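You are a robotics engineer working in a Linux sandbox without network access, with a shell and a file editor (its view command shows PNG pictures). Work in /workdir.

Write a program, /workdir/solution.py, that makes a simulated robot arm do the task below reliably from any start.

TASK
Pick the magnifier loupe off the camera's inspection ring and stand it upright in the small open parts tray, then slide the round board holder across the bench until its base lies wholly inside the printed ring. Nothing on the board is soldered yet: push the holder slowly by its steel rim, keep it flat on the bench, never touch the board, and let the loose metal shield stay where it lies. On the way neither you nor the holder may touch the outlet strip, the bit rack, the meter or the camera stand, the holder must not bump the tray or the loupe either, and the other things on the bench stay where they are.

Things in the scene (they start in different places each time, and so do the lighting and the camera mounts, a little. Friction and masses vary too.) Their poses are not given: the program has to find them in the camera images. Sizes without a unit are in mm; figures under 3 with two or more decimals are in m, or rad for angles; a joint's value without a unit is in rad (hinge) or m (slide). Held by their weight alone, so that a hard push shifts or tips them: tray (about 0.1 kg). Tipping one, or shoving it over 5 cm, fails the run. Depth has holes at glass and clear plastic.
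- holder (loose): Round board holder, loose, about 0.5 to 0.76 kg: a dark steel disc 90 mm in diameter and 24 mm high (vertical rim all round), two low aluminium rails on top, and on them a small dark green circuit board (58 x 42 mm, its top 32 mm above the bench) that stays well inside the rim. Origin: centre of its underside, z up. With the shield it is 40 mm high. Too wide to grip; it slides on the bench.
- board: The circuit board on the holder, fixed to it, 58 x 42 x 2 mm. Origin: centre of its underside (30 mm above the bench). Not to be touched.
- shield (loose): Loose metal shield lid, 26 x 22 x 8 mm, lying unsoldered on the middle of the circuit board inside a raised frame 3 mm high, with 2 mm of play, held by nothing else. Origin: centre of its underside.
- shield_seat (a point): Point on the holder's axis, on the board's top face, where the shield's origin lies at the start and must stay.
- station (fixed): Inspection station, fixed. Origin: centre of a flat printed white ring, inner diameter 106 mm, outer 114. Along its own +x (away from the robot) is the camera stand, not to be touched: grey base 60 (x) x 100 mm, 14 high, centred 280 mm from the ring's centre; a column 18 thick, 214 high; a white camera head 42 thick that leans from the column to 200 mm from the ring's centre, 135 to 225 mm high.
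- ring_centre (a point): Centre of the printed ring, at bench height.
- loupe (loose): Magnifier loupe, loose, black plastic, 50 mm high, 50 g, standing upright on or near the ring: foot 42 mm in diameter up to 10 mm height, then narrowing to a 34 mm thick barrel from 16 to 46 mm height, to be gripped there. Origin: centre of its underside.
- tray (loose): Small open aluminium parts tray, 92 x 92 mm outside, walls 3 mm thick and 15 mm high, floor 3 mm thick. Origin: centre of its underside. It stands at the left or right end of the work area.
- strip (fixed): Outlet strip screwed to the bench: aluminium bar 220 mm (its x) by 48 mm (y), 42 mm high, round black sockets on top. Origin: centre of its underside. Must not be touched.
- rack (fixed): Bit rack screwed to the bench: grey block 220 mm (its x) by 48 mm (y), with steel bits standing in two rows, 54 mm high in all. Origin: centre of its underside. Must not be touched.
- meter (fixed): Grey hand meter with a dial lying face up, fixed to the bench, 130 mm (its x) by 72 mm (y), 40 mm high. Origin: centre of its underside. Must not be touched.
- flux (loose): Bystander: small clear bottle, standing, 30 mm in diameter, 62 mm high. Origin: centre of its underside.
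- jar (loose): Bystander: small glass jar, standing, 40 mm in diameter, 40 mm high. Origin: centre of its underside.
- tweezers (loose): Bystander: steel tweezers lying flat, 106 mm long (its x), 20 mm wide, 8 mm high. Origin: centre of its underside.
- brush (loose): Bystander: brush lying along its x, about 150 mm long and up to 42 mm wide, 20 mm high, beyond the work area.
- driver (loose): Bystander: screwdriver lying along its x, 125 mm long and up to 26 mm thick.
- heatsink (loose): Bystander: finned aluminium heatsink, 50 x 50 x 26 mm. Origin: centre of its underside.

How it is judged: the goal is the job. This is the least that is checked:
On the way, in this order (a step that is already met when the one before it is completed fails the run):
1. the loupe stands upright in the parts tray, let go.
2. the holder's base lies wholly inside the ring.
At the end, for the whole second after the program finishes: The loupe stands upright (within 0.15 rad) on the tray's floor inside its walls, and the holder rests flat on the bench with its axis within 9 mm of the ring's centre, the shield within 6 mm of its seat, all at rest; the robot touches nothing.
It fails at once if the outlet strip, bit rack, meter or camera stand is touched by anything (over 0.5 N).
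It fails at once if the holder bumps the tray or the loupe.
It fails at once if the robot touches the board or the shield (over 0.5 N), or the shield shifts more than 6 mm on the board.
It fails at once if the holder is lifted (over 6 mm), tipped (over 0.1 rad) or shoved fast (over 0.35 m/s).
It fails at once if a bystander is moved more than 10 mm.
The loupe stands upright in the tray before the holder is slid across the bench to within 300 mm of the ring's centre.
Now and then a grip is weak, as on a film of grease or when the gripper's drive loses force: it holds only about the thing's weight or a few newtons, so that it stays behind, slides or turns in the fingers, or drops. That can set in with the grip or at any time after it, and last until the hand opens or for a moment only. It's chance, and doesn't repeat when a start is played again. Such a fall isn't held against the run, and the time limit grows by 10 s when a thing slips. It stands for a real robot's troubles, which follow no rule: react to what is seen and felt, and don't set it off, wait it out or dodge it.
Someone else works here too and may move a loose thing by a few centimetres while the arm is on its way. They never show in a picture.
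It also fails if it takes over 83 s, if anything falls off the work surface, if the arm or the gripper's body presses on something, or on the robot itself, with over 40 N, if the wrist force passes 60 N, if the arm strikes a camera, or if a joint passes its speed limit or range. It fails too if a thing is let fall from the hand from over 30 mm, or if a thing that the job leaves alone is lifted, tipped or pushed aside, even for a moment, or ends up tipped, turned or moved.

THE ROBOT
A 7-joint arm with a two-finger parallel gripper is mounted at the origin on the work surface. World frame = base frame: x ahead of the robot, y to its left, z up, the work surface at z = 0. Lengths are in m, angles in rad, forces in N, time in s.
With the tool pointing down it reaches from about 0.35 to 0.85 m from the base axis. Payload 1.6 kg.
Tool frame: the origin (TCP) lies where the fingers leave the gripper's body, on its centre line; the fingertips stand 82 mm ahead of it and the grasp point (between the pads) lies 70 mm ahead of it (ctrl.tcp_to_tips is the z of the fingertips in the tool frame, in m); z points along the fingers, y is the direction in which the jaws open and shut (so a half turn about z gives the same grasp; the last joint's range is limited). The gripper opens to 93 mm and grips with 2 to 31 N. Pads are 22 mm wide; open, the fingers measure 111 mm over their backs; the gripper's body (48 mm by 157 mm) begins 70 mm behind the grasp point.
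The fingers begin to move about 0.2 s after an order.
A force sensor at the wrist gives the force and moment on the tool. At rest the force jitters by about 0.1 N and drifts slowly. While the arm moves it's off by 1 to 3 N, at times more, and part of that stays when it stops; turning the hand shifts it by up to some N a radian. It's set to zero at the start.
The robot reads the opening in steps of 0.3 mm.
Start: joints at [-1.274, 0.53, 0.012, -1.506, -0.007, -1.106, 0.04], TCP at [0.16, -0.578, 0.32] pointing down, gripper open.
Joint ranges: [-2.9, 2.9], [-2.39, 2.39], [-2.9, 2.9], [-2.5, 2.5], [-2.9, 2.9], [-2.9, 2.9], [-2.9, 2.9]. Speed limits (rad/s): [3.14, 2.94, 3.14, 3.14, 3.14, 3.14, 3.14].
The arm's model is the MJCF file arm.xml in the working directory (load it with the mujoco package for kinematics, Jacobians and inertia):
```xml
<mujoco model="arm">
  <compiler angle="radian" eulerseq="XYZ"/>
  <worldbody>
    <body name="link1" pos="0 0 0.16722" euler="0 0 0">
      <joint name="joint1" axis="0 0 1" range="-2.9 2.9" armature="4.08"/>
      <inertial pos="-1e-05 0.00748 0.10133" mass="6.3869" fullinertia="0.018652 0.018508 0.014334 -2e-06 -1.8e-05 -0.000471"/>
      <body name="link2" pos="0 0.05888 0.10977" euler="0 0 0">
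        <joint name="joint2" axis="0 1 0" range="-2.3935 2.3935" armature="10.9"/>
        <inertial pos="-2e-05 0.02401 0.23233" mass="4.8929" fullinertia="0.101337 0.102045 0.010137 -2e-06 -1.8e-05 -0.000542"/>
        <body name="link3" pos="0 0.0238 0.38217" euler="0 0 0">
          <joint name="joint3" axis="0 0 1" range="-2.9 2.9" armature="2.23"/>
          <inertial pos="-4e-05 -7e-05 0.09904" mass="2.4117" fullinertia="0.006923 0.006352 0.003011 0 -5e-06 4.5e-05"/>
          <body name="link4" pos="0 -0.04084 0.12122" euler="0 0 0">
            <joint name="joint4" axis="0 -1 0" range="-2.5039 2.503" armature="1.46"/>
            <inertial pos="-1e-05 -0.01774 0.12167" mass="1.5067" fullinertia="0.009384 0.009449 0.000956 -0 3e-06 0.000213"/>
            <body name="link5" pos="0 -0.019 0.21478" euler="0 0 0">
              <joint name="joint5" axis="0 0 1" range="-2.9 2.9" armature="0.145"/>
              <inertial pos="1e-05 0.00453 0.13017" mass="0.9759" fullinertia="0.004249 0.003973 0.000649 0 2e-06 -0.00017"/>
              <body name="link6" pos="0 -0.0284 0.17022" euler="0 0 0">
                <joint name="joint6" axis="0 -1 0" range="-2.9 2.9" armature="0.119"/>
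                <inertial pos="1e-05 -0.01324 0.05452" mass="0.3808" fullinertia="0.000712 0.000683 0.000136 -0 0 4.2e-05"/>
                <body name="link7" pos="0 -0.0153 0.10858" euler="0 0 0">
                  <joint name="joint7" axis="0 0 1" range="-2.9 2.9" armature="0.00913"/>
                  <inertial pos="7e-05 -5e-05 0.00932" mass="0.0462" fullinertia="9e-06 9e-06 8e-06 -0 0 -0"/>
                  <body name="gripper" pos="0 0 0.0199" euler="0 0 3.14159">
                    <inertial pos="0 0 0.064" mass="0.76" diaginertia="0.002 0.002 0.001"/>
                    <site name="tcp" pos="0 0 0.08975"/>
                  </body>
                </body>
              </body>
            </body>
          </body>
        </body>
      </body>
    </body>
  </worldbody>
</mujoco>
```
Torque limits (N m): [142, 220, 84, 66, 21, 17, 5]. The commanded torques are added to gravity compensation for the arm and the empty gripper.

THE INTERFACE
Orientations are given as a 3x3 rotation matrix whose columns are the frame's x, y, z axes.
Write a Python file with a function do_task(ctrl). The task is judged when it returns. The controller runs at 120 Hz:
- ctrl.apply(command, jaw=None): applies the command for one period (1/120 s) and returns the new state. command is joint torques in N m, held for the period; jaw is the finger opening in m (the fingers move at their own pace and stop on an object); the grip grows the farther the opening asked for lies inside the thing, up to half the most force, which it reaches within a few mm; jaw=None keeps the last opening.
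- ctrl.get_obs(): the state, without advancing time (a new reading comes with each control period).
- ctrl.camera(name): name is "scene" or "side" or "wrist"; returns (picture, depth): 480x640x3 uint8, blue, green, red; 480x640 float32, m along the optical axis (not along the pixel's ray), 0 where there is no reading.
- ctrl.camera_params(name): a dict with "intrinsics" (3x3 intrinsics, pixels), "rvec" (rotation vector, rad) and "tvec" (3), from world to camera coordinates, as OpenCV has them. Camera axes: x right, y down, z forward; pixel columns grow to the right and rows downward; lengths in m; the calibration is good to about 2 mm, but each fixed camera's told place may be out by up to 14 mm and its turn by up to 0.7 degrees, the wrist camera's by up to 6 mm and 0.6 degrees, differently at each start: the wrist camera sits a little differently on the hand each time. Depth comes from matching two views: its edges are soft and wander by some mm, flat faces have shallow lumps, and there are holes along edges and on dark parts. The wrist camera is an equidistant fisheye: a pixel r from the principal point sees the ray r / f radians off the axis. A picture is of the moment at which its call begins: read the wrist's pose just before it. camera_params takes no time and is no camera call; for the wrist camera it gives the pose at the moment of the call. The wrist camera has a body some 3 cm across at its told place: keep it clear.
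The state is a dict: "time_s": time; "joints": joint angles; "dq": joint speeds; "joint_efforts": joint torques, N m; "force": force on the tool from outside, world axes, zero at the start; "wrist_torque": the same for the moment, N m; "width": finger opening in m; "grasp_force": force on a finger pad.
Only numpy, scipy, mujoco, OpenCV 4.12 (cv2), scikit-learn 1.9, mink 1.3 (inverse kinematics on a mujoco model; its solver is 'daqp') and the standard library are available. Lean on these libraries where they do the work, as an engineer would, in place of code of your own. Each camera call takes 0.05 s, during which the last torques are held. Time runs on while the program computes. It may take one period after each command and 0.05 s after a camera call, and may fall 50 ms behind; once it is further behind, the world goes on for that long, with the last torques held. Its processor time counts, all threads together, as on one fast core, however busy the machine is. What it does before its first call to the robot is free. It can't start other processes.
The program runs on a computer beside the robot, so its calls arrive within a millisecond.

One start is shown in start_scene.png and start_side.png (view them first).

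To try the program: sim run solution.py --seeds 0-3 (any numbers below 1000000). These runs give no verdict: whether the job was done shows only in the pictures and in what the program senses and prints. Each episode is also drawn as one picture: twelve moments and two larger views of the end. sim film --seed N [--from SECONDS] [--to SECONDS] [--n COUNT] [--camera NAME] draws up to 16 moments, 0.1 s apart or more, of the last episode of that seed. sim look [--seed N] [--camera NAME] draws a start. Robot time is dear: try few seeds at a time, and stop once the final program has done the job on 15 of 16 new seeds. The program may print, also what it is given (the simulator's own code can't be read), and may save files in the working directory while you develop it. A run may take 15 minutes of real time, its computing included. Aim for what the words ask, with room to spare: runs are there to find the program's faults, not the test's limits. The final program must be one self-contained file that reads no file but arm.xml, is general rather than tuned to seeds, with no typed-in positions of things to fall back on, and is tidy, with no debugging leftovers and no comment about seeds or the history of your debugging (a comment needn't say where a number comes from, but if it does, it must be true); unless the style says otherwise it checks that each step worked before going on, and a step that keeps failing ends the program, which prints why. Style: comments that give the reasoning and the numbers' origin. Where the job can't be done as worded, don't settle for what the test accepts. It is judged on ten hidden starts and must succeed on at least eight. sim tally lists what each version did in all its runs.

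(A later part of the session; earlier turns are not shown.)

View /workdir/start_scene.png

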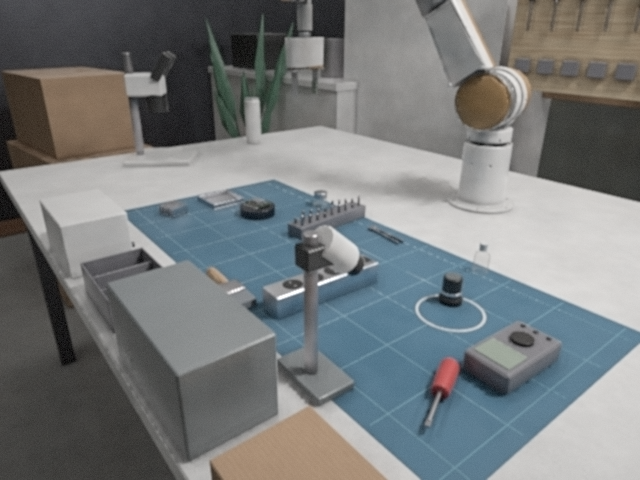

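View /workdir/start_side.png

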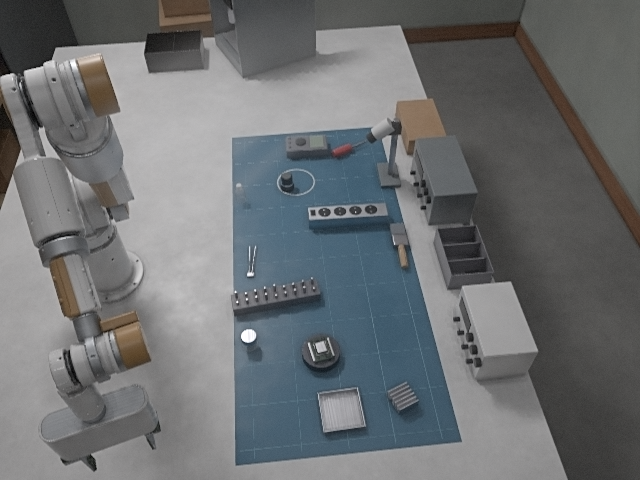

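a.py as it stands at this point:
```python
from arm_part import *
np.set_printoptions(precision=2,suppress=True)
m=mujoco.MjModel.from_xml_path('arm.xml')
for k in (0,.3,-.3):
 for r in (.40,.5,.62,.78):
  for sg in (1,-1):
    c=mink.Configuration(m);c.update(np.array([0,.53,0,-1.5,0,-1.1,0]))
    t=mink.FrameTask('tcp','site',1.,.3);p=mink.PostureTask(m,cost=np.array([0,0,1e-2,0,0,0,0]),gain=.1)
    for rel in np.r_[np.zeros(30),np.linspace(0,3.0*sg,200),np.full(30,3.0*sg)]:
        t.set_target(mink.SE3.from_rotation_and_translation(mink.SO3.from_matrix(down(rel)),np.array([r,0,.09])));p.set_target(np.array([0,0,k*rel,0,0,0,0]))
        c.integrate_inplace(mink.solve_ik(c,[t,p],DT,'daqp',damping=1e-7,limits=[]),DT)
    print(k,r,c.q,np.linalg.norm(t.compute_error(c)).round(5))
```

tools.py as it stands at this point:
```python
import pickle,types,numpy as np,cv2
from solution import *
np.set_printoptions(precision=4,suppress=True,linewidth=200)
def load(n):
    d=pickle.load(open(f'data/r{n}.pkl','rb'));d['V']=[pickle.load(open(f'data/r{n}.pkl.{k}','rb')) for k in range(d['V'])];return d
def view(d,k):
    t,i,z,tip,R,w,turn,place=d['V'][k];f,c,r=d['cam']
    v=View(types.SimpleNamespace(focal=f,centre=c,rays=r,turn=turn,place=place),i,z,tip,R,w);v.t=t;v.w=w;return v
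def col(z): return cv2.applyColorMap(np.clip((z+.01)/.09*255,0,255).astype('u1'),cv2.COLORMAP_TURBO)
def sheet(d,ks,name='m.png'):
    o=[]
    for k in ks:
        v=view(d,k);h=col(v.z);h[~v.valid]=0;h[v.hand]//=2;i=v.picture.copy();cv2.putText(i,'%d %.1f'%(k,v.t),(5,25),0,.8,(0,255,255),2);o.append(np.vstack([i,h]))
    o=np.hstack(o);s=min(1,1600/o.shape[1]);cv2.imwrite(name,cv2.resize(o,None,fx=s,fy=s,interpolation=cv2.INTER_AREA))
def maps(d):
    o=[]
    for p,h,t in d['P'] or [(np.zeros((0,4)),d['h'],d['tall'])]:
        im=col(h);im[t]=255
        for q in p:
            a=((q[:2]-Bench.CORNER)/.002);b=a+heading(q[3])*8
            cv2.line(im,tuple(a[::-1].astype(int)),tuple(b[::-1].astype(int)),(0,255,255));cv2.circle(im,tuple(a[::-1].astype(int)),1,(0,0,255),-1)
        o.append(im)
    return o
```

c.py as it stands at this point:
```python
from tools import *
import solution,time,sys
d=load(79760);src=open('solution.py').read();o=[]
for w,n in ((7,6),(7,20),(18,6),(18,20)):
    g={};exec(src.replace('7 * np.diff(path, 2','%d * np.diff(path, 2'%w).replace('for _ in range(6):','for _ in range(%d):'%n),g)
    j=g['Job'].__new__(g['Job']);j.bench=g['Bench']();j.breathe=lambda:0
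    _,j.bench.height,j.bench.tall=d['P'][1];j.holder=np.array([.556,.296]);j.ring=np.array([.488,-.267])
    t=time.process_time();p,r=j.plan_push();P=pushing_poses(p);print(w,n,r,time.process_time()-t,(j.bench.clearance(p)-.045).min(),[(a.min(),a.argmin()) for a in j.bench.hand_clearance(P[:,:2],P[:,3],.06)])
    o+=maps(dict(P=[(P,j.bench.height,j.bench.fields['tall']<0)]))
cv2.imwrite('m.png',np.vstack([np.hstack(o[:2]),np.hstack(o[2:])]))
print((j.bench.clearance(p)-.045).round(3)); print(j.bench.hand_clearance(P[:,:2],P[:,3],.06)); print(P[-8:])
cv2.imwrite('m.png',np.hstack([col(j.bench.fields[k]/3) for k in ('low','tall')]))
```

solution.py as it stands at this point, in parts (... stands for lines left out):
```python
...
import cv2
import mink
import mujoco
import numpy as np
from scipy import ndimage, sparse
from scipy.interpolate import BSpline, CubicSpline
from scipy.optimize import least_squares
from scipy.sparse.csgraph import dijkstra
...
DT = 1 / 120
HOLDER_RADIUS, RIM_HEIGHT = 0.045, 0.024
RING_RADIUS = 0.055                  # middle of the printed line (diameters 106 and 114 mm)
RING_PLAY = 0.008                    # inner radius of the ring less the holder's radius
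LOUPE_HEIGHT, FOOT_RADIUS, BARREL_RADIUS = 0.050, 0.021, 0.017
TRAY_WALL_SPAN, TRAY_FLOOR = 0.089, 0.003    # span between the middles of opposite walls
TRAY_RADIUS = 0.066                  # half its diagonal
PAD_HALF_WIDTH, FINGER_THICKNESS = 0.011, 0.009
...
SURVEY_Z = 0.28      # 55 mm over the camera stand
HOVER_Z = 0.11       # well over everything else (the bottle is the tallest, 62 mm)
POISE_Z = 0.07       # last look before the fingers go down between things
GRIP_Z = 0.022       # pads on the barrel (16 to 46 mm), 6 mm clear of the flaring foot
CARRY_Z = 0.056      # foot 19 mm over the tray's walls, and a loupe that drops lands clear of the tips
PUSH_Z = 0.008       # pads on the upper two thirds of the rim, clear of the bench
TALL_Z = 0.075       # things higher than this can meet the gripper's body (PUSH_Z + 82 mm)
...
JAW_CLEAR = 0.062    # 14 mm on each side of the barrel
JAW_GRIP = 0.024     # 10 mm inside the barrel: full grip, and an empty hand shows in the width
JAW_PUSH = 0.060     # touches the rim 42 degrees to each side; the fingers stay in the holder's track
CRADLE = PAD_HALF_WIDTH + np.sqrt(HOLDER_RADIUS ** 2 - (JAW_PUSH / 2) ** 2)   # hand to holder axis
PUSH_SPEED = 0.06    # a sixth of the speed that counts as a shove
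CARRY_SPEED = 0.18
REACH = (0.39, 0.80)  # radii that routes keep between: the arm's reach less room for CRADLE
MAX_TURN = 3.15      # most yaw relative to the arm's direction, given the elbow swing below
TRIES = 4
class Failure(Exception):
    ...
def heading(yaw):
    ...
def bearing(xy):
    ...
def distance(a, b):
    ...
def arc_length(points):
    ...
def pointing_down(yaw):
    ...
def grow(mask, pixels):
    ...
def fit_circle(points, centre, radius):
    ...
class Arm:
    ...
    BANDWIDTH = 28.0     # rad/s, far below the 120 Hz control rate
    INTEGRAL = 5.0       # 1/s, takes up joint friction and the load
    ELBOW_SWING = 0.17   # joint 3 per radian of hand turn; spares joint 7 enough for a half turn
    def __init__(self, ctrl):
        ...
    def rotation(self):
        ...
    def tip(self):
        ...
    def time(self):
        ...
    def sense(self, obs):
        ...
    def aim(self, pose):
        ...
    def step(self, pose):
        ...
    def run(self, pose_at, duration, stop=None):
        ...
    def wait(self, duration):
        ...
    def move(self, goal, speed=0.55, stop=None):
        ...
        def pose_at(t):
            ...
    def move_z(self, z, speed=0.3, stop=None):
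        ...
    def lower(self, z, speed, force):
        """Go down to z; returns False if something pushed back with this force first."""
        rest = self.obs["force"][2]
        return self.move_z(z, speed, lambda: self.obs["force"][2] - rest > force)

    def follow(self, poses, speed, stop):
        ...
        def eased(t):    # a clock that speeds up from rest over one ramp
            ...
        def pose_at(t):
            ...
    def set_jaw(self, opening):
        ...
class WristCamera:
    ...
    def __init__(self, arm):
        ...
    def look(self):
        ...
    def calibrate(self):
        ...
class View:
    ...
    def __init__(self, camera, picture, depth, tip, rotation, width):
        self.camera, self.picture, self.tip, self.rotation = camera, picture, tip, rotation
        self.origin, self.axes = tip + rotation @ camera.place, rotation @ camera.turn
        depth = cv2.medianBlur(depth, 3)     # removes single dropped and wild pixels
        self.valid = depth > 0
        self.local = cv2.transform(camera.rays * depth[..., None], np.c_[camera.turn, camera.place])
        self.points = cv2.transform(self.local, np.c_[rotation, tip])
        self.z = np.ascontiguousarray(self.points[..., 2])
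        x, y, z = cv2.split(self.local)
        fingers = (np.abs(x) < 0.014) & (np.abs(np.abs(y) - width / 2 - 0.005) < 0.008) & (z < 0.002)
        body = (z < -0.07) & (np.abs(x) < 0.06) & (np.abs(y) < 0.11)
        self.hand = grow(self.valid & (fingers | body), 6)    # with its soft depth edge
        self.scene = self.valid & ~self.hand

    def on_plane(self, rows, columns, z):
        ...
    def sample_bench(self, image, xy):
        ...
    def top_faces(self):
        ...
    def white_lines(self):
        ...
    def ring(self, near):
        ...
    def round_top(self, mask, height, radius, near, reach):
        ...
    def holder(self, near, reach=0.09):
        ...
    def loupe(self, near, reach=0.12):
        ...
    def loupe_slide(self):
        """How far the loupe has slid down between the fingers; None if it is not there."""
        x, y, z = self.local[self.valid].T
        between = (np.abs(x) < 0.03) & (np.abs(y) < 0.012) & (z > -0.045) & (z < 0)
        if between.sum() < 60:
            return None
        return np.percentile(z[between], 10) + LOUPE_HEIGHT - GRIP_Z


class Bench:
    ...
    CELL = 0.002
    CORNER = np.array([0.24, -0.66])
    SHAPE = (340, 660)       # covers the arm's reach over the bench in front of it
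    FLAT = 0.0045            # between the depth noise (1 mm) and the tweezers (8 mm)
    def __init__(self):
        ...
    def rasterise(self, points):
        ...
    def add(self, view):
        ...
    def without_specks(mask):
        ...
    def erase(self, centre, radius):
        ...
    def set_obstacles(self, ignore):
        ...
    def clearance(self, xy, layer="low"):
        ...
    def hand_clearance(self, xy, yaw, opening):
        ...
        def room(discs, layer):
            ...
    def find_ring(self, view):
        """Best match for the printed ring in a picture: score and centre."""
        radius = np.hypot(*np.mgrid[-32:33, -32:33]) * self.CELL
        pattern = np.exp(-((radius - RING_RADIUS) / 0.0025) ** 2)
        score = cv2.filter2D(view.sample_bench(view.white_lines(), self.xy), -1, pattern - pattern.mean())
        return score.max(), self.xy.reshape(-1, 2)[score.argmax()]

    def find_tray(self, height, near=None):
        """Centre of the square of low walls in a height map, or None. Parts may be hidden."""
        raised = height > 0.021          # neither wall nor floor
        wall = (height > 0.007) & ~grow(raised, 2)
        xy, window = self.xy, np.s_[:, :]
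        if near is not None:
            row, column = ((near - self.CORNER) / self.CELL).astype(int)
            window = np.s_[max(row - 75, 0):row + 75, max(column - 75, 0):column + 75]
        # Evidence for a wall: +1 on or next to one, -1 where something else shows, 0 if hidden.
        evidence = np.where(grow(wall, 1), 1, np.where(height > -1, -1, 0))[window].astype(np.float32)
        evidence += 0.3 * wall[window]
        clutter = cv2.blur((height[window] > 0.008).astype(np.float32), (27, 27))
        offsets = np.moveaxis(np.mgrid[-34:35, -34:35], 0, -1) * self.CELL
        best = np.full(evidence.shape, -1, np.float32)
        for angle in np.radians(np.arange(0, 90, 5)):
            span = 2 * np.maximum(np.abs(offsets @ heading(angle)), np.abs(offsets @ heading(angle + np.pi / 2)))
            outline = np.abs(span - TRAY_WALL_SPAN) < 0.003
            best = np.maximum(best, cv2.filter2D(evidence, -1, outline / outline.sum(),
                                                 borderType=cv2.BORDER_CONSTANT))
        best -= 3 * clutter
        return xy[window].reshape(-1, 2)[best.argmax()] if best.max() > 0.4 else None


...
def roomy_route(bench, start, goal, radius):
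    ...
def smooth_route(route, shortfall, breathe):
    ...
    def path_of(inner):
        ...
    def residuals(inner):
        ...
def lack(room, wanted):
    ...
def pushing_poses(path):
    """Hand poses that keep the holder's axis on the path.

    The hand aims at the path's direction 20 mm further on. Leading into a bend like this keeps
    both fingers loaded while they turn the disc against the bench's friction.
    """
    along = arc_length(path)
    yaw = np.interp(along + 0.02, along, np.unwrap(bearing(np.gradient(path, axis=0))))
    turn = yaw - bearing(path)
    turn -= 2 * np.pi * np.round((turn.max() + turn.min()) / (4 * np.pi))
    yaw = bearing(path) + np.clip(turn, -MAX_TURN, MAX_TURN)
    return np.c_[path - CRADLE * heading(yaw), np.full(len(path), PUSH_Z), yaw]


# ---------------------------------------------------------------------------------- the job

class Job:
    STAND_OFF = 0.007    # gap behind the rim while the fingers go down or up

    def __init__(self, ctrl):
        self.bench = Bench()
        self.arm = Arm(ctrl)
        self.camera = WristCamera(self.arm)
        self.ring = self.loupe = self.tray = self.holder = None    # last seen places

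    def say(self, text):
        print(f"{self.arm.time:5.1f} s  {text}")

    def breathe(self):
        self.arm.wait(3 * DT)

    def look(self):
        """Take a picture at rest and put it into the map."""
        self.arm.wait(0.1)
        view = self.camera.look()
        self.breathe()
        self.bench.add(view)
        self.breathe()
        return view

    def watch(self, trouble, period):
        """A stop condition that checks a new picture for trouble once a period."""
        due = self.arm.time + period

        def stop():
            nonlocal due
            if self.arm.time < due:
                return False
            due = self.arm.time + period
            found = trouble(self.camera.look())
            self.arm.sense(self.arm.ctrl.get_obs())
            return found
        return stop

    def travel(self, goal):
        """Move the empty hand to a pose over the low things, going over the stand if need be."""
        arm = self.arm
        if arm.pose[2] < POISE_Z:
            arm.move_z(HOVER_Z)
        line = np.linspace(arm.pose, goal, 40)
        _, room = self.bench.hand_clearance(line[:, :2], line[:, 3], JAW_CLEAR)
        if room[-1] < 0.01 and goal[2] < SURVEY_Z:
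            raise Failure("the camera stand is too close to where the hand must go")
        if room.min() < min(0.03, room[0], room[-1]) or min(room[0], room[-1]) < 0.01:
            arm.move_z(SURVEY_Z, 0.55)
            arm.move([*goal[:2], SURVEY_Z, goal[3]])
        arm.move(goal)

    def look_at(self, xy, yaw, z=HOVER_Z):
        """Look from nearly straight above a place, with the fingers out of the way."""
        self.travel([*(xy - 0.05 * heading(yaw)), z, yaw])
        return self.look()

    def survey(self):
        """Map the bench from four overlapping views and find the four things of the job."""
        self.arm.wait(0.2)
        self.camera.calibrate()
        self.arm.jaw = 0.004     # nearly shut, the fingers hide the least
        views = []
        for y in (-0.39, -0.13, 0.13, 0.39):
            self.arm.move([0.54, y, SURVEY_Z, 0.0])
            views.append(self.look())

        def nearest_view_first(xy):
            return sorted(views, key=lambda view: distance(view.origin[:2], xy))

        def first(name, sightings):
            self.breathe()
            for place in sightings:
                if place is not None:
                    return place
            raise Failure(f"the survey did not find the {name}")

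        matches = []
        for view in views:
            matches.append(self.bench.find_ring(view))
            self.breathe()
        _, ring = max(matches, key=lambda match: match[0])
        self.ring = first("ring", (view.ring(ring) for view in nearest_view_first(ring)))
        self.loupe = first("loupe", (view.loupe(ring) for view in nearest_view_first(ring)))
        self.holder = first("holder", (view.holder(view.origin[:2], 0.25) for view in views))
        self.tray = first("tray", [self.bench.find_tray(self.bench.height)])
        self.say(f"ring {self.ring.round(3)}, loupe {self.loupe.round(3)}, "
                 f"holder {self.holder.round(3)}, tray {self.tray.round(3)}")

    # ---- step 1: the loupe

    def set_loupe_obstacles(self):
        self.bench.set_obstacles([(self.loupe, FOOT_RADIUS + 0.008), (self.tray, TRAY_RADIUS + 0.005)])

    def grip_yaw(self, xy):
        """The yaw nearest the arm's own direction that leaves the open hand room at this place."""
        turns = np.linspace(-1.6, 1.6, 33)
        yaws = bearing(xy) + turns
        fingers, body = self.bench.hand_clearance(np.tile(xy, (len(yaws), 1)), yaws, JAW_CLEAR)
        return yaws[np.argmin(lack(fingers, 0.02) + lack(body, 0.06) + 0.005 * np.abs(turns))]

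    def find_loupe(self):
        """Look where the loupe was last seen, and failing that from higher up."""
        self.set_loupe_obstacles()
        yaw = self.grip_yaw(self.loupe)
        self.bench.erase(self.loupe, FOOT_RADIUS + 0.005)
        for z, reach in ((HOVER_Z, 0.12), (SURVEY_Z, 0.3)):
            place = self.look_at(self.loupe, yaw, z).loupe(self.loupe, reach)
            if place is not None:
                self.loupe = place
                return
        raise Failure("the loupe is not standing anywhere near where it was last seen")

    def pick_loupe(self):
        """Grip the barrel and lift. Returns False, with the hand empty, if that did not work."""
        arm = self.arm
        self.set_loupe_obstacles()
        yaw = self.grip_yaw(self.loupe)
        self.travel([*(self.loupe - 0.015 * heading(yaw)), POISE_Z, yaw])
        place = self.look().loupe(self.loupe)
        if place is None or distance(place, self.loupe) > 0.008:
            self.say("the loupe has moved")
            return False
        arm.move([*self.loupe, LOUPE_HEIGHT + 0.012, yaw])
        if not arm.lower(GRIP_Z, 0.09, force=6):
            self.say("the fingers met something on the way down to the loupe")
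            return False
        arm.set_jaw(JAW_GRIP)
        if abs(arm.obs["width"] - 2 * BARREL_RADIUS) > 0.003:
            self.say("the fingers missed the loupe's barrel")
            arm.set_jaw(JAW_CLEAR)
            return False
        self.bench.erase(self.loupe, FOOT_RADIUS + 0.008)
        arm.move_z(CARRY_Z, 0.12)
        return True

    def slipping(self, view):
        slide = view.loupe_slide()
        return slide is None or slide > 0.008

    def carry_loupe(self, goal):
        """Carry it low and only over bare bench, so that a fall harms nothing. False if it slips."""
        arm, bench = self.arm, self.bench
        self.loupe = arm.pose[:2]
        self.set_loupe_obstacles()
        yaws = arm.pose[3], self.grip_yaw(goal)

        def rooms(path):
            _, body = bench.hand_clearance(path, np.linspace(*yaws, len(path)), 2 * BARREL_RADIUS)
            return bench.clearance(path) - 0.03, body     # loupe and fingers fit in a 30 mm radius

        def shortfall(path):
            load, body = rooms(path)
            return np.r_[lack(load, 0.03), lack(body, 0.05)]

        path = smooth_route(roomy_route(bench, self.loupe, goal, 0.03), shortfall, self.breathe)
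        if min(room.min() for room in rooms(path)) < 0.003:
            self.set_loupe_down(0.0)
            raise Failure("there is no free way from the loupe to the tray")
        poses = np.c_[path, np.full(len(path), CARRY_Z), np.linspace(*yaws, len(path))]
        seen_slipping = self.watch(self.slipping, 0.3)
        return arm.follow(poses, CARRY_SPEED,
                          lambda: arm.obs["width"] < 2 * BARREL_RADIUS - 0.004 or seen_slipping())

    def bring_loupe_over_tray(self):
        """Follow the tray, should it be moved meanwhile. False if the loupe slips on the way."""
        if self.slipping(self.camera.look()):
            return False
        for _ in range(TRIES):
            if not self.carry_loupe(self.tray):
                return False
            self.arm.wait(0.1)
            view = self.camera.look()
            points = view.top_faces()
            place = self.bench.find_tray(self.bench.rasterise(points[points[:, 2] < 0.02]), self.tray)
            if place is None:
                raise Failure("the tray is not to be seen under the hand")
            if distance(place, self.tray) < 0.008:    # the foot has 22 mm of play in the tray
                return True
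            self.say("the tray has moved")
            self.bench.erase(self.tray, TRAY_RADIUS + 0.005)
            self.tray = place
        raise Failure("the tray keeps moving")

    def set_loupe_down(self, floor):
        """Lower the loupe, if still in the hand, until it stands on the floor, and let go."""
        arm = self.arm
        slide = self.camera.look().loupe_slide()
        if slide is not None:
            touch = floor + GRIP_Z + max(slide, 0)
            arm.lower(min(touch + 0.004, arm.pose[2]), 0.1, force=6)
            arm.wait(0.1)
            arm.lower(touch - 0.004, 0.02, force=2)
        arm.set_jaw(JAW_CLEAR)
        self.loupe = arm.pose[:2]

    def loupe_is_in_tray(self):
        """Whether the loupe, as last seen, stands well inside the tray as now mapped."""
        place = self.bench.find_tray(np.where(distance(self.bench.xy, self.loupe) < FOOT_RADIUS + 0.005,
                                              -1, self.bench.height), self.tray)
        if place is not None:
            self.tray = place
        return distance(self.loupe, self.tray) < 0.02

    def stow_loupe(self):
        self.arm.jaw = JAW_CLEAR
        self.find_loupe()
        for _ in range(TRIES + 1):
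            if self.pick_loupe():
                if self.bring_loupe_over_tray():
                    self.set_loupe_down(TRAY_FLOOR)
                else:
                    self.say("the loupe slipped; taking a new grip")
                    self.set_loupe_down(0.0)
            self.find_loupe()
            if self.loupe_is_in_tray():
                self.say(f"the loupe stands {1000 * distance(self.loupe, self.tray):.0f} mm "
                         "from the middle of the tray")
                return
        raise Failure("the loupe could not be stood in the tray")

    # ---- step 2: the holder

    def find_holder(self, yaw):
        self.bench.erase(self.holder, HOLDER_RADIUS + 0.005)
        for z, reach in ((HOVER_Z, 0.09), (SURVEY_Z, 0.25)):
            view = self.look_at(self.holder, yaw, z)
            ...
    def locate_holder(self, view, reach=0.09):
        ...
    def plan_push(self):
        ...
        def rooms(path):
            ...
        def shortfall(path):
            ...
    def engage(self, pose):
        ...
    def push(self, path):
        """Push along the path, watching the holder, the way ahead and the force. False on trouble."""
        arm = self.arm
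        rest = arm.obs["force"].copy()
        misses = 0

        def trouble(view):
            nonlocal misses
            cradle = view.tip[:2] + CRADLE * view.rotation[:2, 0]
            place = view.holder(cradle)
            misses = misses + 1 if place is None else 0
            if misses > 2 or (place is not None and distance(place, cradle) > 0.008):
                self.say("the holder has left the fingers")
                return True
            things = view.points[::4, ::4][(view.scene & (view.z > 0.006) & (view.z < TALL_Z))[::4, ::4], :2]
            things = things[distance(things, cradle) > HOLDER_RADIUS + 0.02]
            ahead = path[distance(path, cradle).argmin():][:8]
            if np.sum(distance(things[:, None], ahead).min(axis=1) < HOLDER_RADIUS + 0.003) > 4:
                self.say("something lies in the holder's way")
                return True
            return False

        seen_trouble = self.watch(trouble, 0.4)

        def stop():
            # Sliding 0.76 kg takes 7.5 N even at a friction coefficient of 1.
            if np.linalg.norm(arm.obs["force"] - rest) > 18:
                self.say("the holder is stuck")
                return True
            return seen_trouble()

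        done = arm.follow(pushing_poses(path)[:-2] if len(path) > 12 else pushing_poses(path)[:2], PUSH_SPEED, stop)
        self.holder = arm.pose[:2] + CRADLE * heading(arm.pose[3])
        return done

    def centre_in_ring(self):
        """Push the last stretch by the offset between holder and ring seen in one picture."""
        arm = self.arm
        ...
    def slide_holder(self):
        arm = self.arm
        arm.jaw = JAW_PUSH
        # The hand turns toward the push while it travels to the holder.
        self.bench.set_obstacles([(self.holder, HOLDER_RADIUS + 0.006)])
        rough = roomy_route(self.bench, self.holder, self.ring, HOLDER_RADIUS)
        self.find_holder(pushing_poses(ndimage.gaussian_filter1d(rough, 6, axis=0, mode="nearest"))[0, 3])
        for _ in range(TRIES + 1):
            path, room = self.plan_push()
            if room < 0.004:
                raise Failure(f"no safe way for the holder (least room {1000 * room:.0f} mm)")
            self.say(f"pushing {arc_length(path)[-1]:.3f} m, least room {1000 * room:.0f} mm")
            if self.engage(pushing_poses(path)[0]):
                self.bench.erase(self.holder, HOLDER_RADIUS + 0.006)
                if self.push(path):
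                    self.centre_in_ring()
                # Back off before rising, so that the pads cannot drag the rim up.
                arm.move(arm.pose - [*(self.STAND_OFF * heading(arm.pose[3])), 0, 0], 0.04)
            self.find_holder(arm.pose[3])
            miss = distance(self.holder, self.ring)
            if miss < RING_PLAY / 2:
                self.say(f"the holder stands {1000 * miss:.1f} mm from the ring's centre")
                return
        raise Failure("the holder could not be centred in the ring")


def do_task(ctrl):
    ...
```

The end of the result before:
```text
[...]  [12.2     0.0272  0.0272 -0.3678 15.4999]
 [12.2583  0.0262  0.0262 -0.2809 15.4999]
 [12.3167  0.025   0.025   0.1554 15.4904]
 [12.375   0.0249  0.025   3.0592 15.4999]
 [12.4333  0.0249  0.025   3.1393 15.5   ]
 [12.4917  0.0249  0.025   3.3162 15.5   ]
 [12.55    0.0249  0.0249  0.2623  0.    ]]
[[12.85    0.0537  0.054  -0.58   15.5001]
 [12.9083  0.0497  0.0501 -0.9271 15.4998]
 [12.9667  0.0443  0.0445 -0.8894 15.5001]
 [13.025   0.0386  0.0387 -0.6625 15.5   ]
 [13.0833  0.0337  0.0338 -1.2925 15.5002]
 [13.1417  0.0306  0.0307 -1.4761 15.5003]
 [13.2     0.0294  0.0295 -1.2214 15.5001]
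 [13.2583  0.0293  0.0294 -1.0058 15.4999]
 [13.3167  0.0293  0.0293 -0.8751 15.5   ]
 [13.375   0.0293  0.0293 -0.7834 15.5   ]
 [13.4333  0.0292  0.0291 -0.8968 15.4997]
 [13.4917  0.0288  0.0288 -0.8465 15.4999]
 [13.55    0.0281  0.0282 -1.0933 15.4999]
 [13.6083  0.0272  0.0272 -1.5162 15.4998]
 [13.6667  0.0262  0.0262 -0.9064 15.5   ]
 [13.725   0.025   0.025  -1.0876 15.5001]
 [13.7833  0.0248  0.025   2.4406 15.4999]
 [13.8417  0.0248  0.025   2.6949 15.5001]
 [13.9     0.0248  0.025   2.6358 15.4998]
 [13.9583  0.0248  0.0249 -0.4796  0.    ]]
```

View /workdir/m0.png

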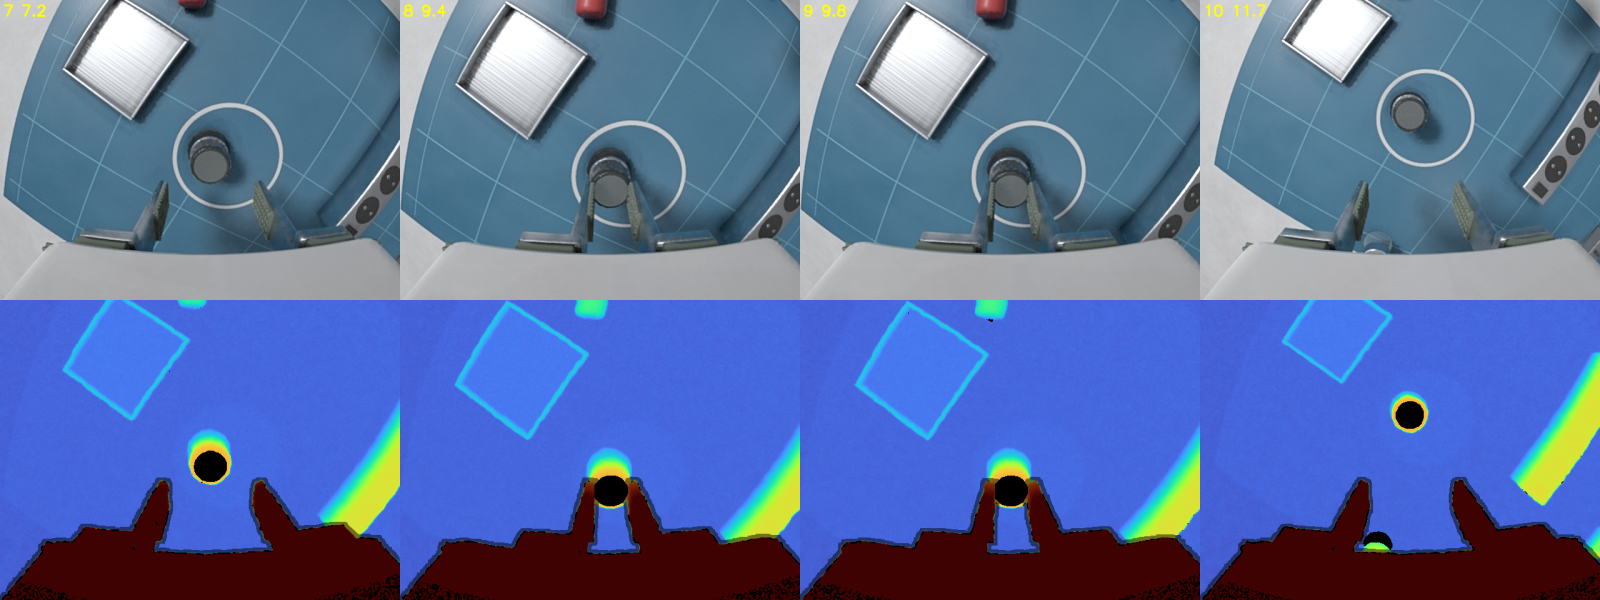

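```bash
cd /workdir; python - <<'E'
s=open('solution.py').read()
def rep(a,b):
    global s
    assert s.count(a)==1,(s.count(a),a)
    s=s.replace(a,b)
def between(a,b,new):
    global s
    i=s.index(a);j=s.index(b,i);s=s[:i]+new+s[j:]
rep('''        return self.move_z(z, speed, lambda: self.obs["force"][2] - rest > force)
''','''        if self.move_z(z, speed, lambda: self.obs["force"][2] - rest > force):
            return True
        self.move_z(self.tip[2] + 0.0002)    # ease off, or the integrator would go on pressing
        return False
''')
between('    def find_tray(','        # Evidence for a wall','''    def find_tray(self, view, near, loupe, reach=0.09):
        """Centre of a square of low walls with nothing but the loupe in it, or None."""
        points = view.top_faces()
        height = self.rasterise(points[distance(points[:, :2], loupe) > FOOT_RADIUS + 0.004])
        first, last = ((near + side * (reach + TRAY_RADIUS) - self.CORNER) / self.CELL for side in (-1, 1))
        window = tuple(slice(max(int(a), 0), int(b)) for a, b in zip(first, last))
        height = height[window]
        wall = (height > 0.007) & ~grow(height > 0.021, 2)    # blur lowers the thin 15 mm walls
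''')
rep('''np.where(height > -1, -1, 0))[window].astype(np.float32)
        evidence += 0.3 * wall[window]
        clutter = cv2.blur((height[window] > 0.008)''','''np.where(height > -1, -1, 0)).astype(np.float32)
        evidence += 0.3 * wall
        clutter = cv2.blur((height > 0.008)''')
rep("return xy[window].reshape","return self.xy[window].reshape")
rep('''        """How far the loupe has slid down between the fingers; None if it is not there."""
''','''        """How far the loupe has slid down between the fingers; None if it is not there."""
        if not on_barrel(self.width):
            return None
''')
rep('''        self.origin, self.axes = tip''','''        self.width = width
        self.origin, self.axes = tip''')
rep('''def grow(''','''def on_barrel(width):
    """Whether the jaws have stopped at the thickness of the loupe's barrel."""
    return abs(width - 2 * BARREL_RADIUS) < 0.003


def grow(''')
rep("if abs(arm.obs[\"width\"] - 2 * BARREL_RADIUS) > 0.003:","if not on_barrel(arm.obs[\"width\"]):")
rep("TRIES = 4\n","LEAST_ROOM = 0.004   # no move is made with less; the map is good to about 2 mm\nTRIES = 5\n")
s=s.replace("range(TRIES + 1)","range(TRIES)")
rep("if room[-1] < 0.01 and","if room[-1] < LEAST_ROOM and")
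rep("if room.min() < min(0.03, room[0], room[-1]) or min(room[0], room[-1]) < 0.01:","if room.min() < np.clip(min(room[0], room[-1]), LEAST_ROOM, 0.03):")
rep("if room < 0.004:","if room < LEAST_ROOM:")
between('    def survey(','    # ---- step 1','''    def survey(self):
        """Map the bench from four overlapping views and find the four things of the job."""
        self.arm.wait(0.2)
        self.camera.calibrate()
        self.arm.jaw = 0.004     # nearly shut, the fingers hide the least
        # Each view maps 0.32 m to either side. If a thing is missed, sweep back on another line.
        stops = np.linspace(-0.39, 0.39, 4)
        for x, sweep in ((0.54, stops), (0.49, -stops)):
            views = []
            for y in sweep:
                self.arm.move([x, y, SURVEY_Z, 0.0])
                views.append(self.look())
            missing = self.identify(views)
            if missing is None:
                self.say(f"ring {self.ring.round(3)}, loupe {self.loupe.round(3)}, "
                         f"holder {self.holder.round(3)}, tray {self.tray.round(3)}")
                return
        raise Failure(f"the survey did not find the {missing}")

    def identify(self, views):
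        """Set the things' places from the survey. Returns the name of one not found, else None."""
        def first(sightings):
            for place in sightings:
                self.breathe()
                if place is not None:
                    return place
            return None

        matches = []
        for view in views:
            matches.append(self.bench.find_ring(view))
            self.breathe()
        _, ring = max(matches, key=lambda match: match[0])
        nearest = sorted(views, key=lambda view: distance(view.origin[:2], ring))
        outermost = sorted(views, key=lambda view: -abs(view.origin[1]))   # the tray is at an end
        self.ring = first(view.ring(ring) for view in nearest)
        if self.ring is None:
            return "ring"
        self.loupe = first(view.loupe(ring) for view in nearest)
        if self.loupe is None:
            return "loupe"
        self.holder = first(view.holder(view.origin[:2], 0.25) for view in views)
        if self.holder is None:
            return "holder"
        self.tray = first(self.bench.find_tray(view, view.tip[:2], self.loupe, 0.16) for view in outermost)
        return "tray" if self.tray is None else None

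''')
between('    def find_loupe(','    def pick_loupe','''    def locate_tray(self, view):
        """Update the tray's place from a picture; False if it does not show there."""
        place = self.bench.find_tray(view, self.tray, self.loupe)
        if place is not None:
            self.tray = place
        return place is not None

    def find_loupe(self):
        """Look where the loupe was last seen, then from higher up. Returns the view that shows it."""
        self.set_loupe_obstacles()
        yaw = self.grip_yaw(self.loupe)
        self.bench.erase(self.loupe, FOOT_RADIUS + 0.005)
        for z, reach in ((HOVER_Z, 0.12), (SURVEY_Z, 0.3)):
            view = self.look_at(self.loupe, yaw, z)
            place = view.loupe(self.loupe, reach)
            if place is not None:
                self.loupe = place
                return view
        raise Failure("the loupe is not standing near where it was last seen; it may have fallen over")

''')
between('    def slipping(','    def carry_loupe','''    def feels_slipping(self):
        """A sound grip presses with 15 N; under half of that, the drive is giving way."""
        return not on_barrel(self.arm.obs["width"]) or self.arm.obs["grasp_force"] < 7

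    @staticmethod
    def shows_slipping(view):
        slide = view.loupe_slide()
        return slide is None or slide > 0.008    # leaves 11 mm over the tray's walls

''')
rep("def carry_loupe(self, goal):","def carry_loupe(self):")
rep("self.grip_yaw(goal)","self.grip_yaw(self.tray)")
rep("roomy_route(bench, self.loupe, goal, 0.03)","roomy_route(bench, self.loupe, self.tray, 0.03)")
between('        if min(room.min() for room in rooms(path)) < 0.003','    # ---- step 2','''        if min(room.min() for room in rooms(path)) < LEAST_ROOM:
            self.lower_loupe(0.0)
            arm.set_jaw(JAW_CLEAR)
            raise Failure("there is no free way from the loupe to the tray")
        poses = np.c_[path, np.full(len(path), CARRY_Z), np.linspace(*yaws, len(path))]
        seen_slipping = self.watch(self.shows_slipping, 0.3)

        def stop():
            # The tray's wall is no place to set it down: from there on, stop only if it is gone.
            if distance(arm.pose[:2], self.tray) < TRAY_RADIUS + FOOT_RADIUS:
                return not on_barrel(arm.obs["width"])
            return self.feels_slipping() or seen_slipping()

        arrived = arm.follow(poses, CARRY_SPEED, stop)
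        self.loupe = arm.pose[:2]
        return arrived

    def lower_loupe(self, floor):
        """Lower the loupe, if still held, until it touches. False if that is well above the floor."""
        arm = self.arm
        slide = self.camera.look().loupe_slide()
        if slide is None:
            return True
        touch = floor + GRIP_Z + slide
        if not arm.lower(min(touch + 0.004, arm.pose[2]), 0.06, force=4):
            return False
        arm.wait(0.1)    # lets the force reading settle for the gentle last stretch
        arm.lower(touch - 0.004, 0.02, force=2)
        return True

    def deliver_loupe(self):
        """Put the held loupe on the tray's floor, following the tray if moved. False if it slips."""
        for _ in range(TRIES):
            if self.feels_slipping() or self.shows_slipping(self.camera.look()) or not self.carry_loupe():
                return False
            self.arm.wait(0.1)
            if not self.locate_tray(self.camera.look()):
                continue
            if distance(self.loupe, self.tray) > 0.008:    # the foot has 22 mm of play in the tray
                self.say("the tray has moved")
                self.bench.erase(self.loupe, TRAY_RADIUS + 0.005)
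            elif self.lower_loupe(TRAY_FLOOR):
                return True
            else:
                self.say("the loupe touched something above the tray's floor")
                self.arm.move_z(CARRY_Z, 0.12)
        raise Failure("the tray could not be found under the loupe")

    def stow_loupe(self):
        self.arm.jaw = JAW_CLEAR
        self.locate_tray(self.find_loupe())
        for _ in range(TRIES):
            if self.pick_loupe():
                if not self.deliver_loupe():
                    self.say("the loupe is slipping or has dropped; taking a new grip")
                    self.lower_loupe(0.0)
                self.arm.set_jaw(JAW_CLEAR)
            if self.locate_tray(self.find_loupe()) and distance(self.loupe, self.tray) < 0.018:
                self.say(f"the loupe stands {1000 * distance(self.loupe, self.tray):.0f} mm "
                         "from the middle of the tray")
                return
        raise Failure("the loupe could not be stood in the tray")

''')
rep('''        done = arm.follow(pushing_poses(path)[:-2] if len(path) > 12 else pushing_poses(path)[:2], PUSH_SPEED, stop)
''','''        poses = pushing_poses(path)[distance(path, path[-1]) > 0.015]    # the rest is centre_in_ring's
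        done = len(poses) < 2 or arm.follow(poses, PUSH_SPEED, stop)
''')
rep("# Sliding 0.76 kg takes 7.5 N even at a friction coefficient of 1.","# Sliding 0.76 kg takes 7.5 N at a friction coefficient of 1; the sensor may add 3 N.")
rep("- rest) > 18:","- rest) > 12:")
open('solution.py','w').write(s)
E
cat > c.py <<'E'
from tools import *
import sys
rng=np.random.default_rng(0);o=[]
for n in (79760,26083,64318,83169,26868,61965,59985):
    d=load(n);j=Job.__new__(Job);j.bench=Bench();j.breathe=lambda:0
    print(n,j.identify([view(d,k) for k in range(2,6)]),j.ring,j.loupe,j.holder,j.tray)
    for k in range(6,len(d['V'])):
        v=view(d,k)
        if v.tip[2]>.1 or distance(v.tip[:2],j.tray)<.05: print('   ',k,v.tip,j.bench.find_tray(v,j.tray,v.tip[:2] if v.tip[2]<.1 else (j.loupe if k<8 else j.tray)))
    _,j.bench.height,j.bench.tall=d['P'][-1];h=j.holder;res=[]
    for a in np.arange(8)*np.pi/4:
        j.holder=h+.035*heading(a);p,r=j.plan_push();P=pushing_poses(p)
        hd=np.unwrap(bearing(np.diff(p,axis=0)));curv=np.abs(np.diff(hd))/np.diff(arc_length(p))[1:]
        skew=np.abs(np.angle(np.exp(1j*(hd-P[:-1,3])))).max()
        res.append('%d/%d r%d s%d'%(r*1e3,(j.bench.clearance(p[:1])[0]-.045)*1e3,1e3/curv.max(),np.degrees(skew)))
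        if r<.008 or skew>.6:o+=maps(dict(P=[(P,j.bench.height,j.bench.fields['tall']<0)]))
    print(res)
o=o[:6];o+=[o[0]*0]*(6-len(o));cv2.imwrite('m.png',np.vstack([np.hstack(o[i:i+2]) for i in (0,2,4)]))
E
OMP_NUM_THREADS=1 python c.py
```

View /workdir/m.png

```text
79760 None [ 0.488  -0.2667] [ 0.4674 -0.2593] [0.5559 0.2964] [0.542 0.44 ]
    6 [ 0.4237 -0.2351  0.11  ] None
    24 [0.5174 0.417  0.056 ] [0.542 0.44 ]
    25 [0.54   0.4383 0.0561] [0.542 0.44 ]
    26 [0.542 0.44  0.056] [0.542 0.44 ]
    27 [0.542 0.44  0.056] [0.542 0.44 ]
    28 [0.5032 0.4085 0.11  ] [0.542 0.44 ]
    29 [0.5892 0.3337 0.11  ] [0.54  0.438]
    67 [ 0.5345 -0.2503  0.1102] None
['14/52 r82 s11', '8/27 r82 s11', '-2/16 r82 s11', '0/23 r85 s10', '14/48 r82 s11', '14/71 r83 s11', '14/62 r84 s11', '14/74 r82 s11']
26083 None [0.4878 0.2948] [0.477  0.2959] [ 0.5455 -0.2932] [0.552 0.436]
    6 [0.4345 0.2695 0.1098] [0.552 0.436]
    12 [0.5484 0.4291 0.056 ] [0.552 0.436]
    13 [0.5519 0.4361 0.056 ] [0.552 0.436]
    14 [0.5519 0.4361 0.056 ] [0.552 0.436]
    15 [0.5127 0.4049 0.11  ] [0.552 0.436]
    16 [ 0.5142 -0.3322  0.11  ] None
    49 [0.472  0.2481 0.1101] [0.552 0.436]
['30/57 r99 s9', '32/82 r101 s9', '32/76 r99 s9', '32/83 r97 s9', '32/61 r103 s8', '8/37 r102 s8', '5/24 r101 s8', '6/33 r104 s8']
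64318 None [0.5345 0.2835] [0.5347 0.3082] [ 0.5374 -0.2853] [0.558 0.434]
    6 [0.4914 0.2832 0.1097] [0.576 0.426]
    10 [0.4907 0.2829 0.11  ] [0.576 0.426]
    15 [0.5682 0.4086 0.056 ] [0.576 0.426]
    16 [0.574  0.4257 0.0561] [0.574 0.426]
    17 [0.5741 0.4259 0.0561] [0.576 0.426]
    18 [0.5741 0.4259 0.056 ] [0.576 0.426]
    19 [0.5338 0.3962 0.11  ] [0.576 0.426]
    20 [ 0.5014 -0.3199  0.11  ] None
    54 [0.501  0.2471 0.1101] [0.576 0.426]
['22/67 r95 s9', '23/65 r97 s9', '22/53 r103 s8', '23/64 r104 s8', '23/71 r102 s8', '20/46 r98 s9', '8/34 r96 s9', '15/44 r103 s8']
83169 None [ 0.5299 -0.2655] [ 0.5585 -0.2805] [0.4957 0.2715] [ 0.54  -0.414]
    6 [ 0.5141 -0.2582  0.11  ] [ 0.54  -0.414]
    11 [ 0.5435 -0.3874  0.056 ] [ 0.54  -0.416]
    12 [ 0.5402 -0.4127  0.056 ] [ 0.54  -0.414]
    13 [ 0.54   -0.414   0.0559] [ 0.538 -0.414]
    14 [ 0.54   -0.4141  0.056 ] [ 0.538 -0.414]
    15 [ 0.5003 -0.3835  0.11  ] [ 0.54  -0.416]
    16 [0.5179 0.3163 0.11  ] None
    48 [ 0.5646 -0.2311  0.1102] [ 0.538 -0.416]
['25/77 r104 s8', '24/54 r99 s9', '16/44 r101 s9', '25/56 r101 s8', '26/53 r101 s8', '25/63 r105 s8', '24/47 r97 s9', '24/53 r103 s8']
26868 None [ 0.5319 -0.2958] [ 0.5412 -0.3057] [0.5552 0.262 ] [ 0.538 -0.44 ]
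    6 [ 0.4978 -0.2811  0.11  ] [ 0.538 -0.44 ]
    11 [ 0.5386 -0.4134  0.056 ] [ 0.538 -0.44 ]
    12 [ 0.5381 -0.439   0.056 ] [ 0.538 -0.44 ]
    13 [ 0.538 -0.44   0.056] [ 0.538 -0.44 ]
    14 [ 0.538 -0.44   0.056] [ 0.538 -0.44 ]
    15 [ 0.4993 -0.4083  0.11  ] [ 0.538 -0.44 ]
    16 [0.595  0.2922 0.11  ] None
    50 [ 0.5614 -0.2565  0.1101] [ 0.538 -0.44 ]
['31/61 r99 s9', '32/64 r102 s8', '27/55 r99 s9', '32/66 r96 s9', '32/61 r100 s9', '29/36 r92 s9', '25/25 r67 s27', '31/36 r84 s20']
61965 None [ 0.5596 -0.2555] [ 0.5473 -0.2347] [0.5618 0.2872] [0.558 0.432]
    6 [ 0.5014 -0.215   0.11  ] None
    22 [0.526  0.4046 0.056 ] [0.558 0.432]
    23 [0.5546 0.4292 0.056 ] [0.556 0.432]
    24 [0.5581 0.4321 0.056 ] [0.556 0.432]
    25 [0.558  0.4322 0.056 ] [0.556 0.432]
    26 [0.5185 0.4013 0.11  ] [0.556 0.432]
    27 [0.6018 0.3172 0.11  ] [0.556 0.434]
    59 [ 0.5858 -0.2152  0.1102] None
['32/55 r107 s8', '10/30 r105 s8', '0/17 r107 s8', '7/25 r107 s8', '21/49 r104 s8', '32/55 r106 s8', '31/45 r100 s9', '32/58 r99 s9']
59985 None [0.4943 0.2535] [0.4725 0.2347] [ 0.5595 -0.2615] [0.546 0.432]
    6 [0.4277 0.2124 0.1099] [0.546 0.432]
    12 [0.5302 0.3906 0.056 ] [0.548 0.432]
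    13 [0.5436 0.4267 0.056 ] [0.548 0.432]
    14 [0.5459 0.4321 0.056 ] [0.546 0.432]
    15 [0.5459 0.4321 0.0559] [0.546 0.432]
    16 [0.5067 0.4009 0.11  ] [0.546 0.432]
    17 [ 0.5242 -0.2968  0.11  ] None
    48 [0.4733 0.2083 0.1101] None
['32/76 r85 s10', '31/50 r89 s10', '29/34 r92 s9', '30/45 r90 s9', '31/70 r89 s10', '31/64 r88 s10', '27/56 r88 s10', '32/64 r89 s10']
```

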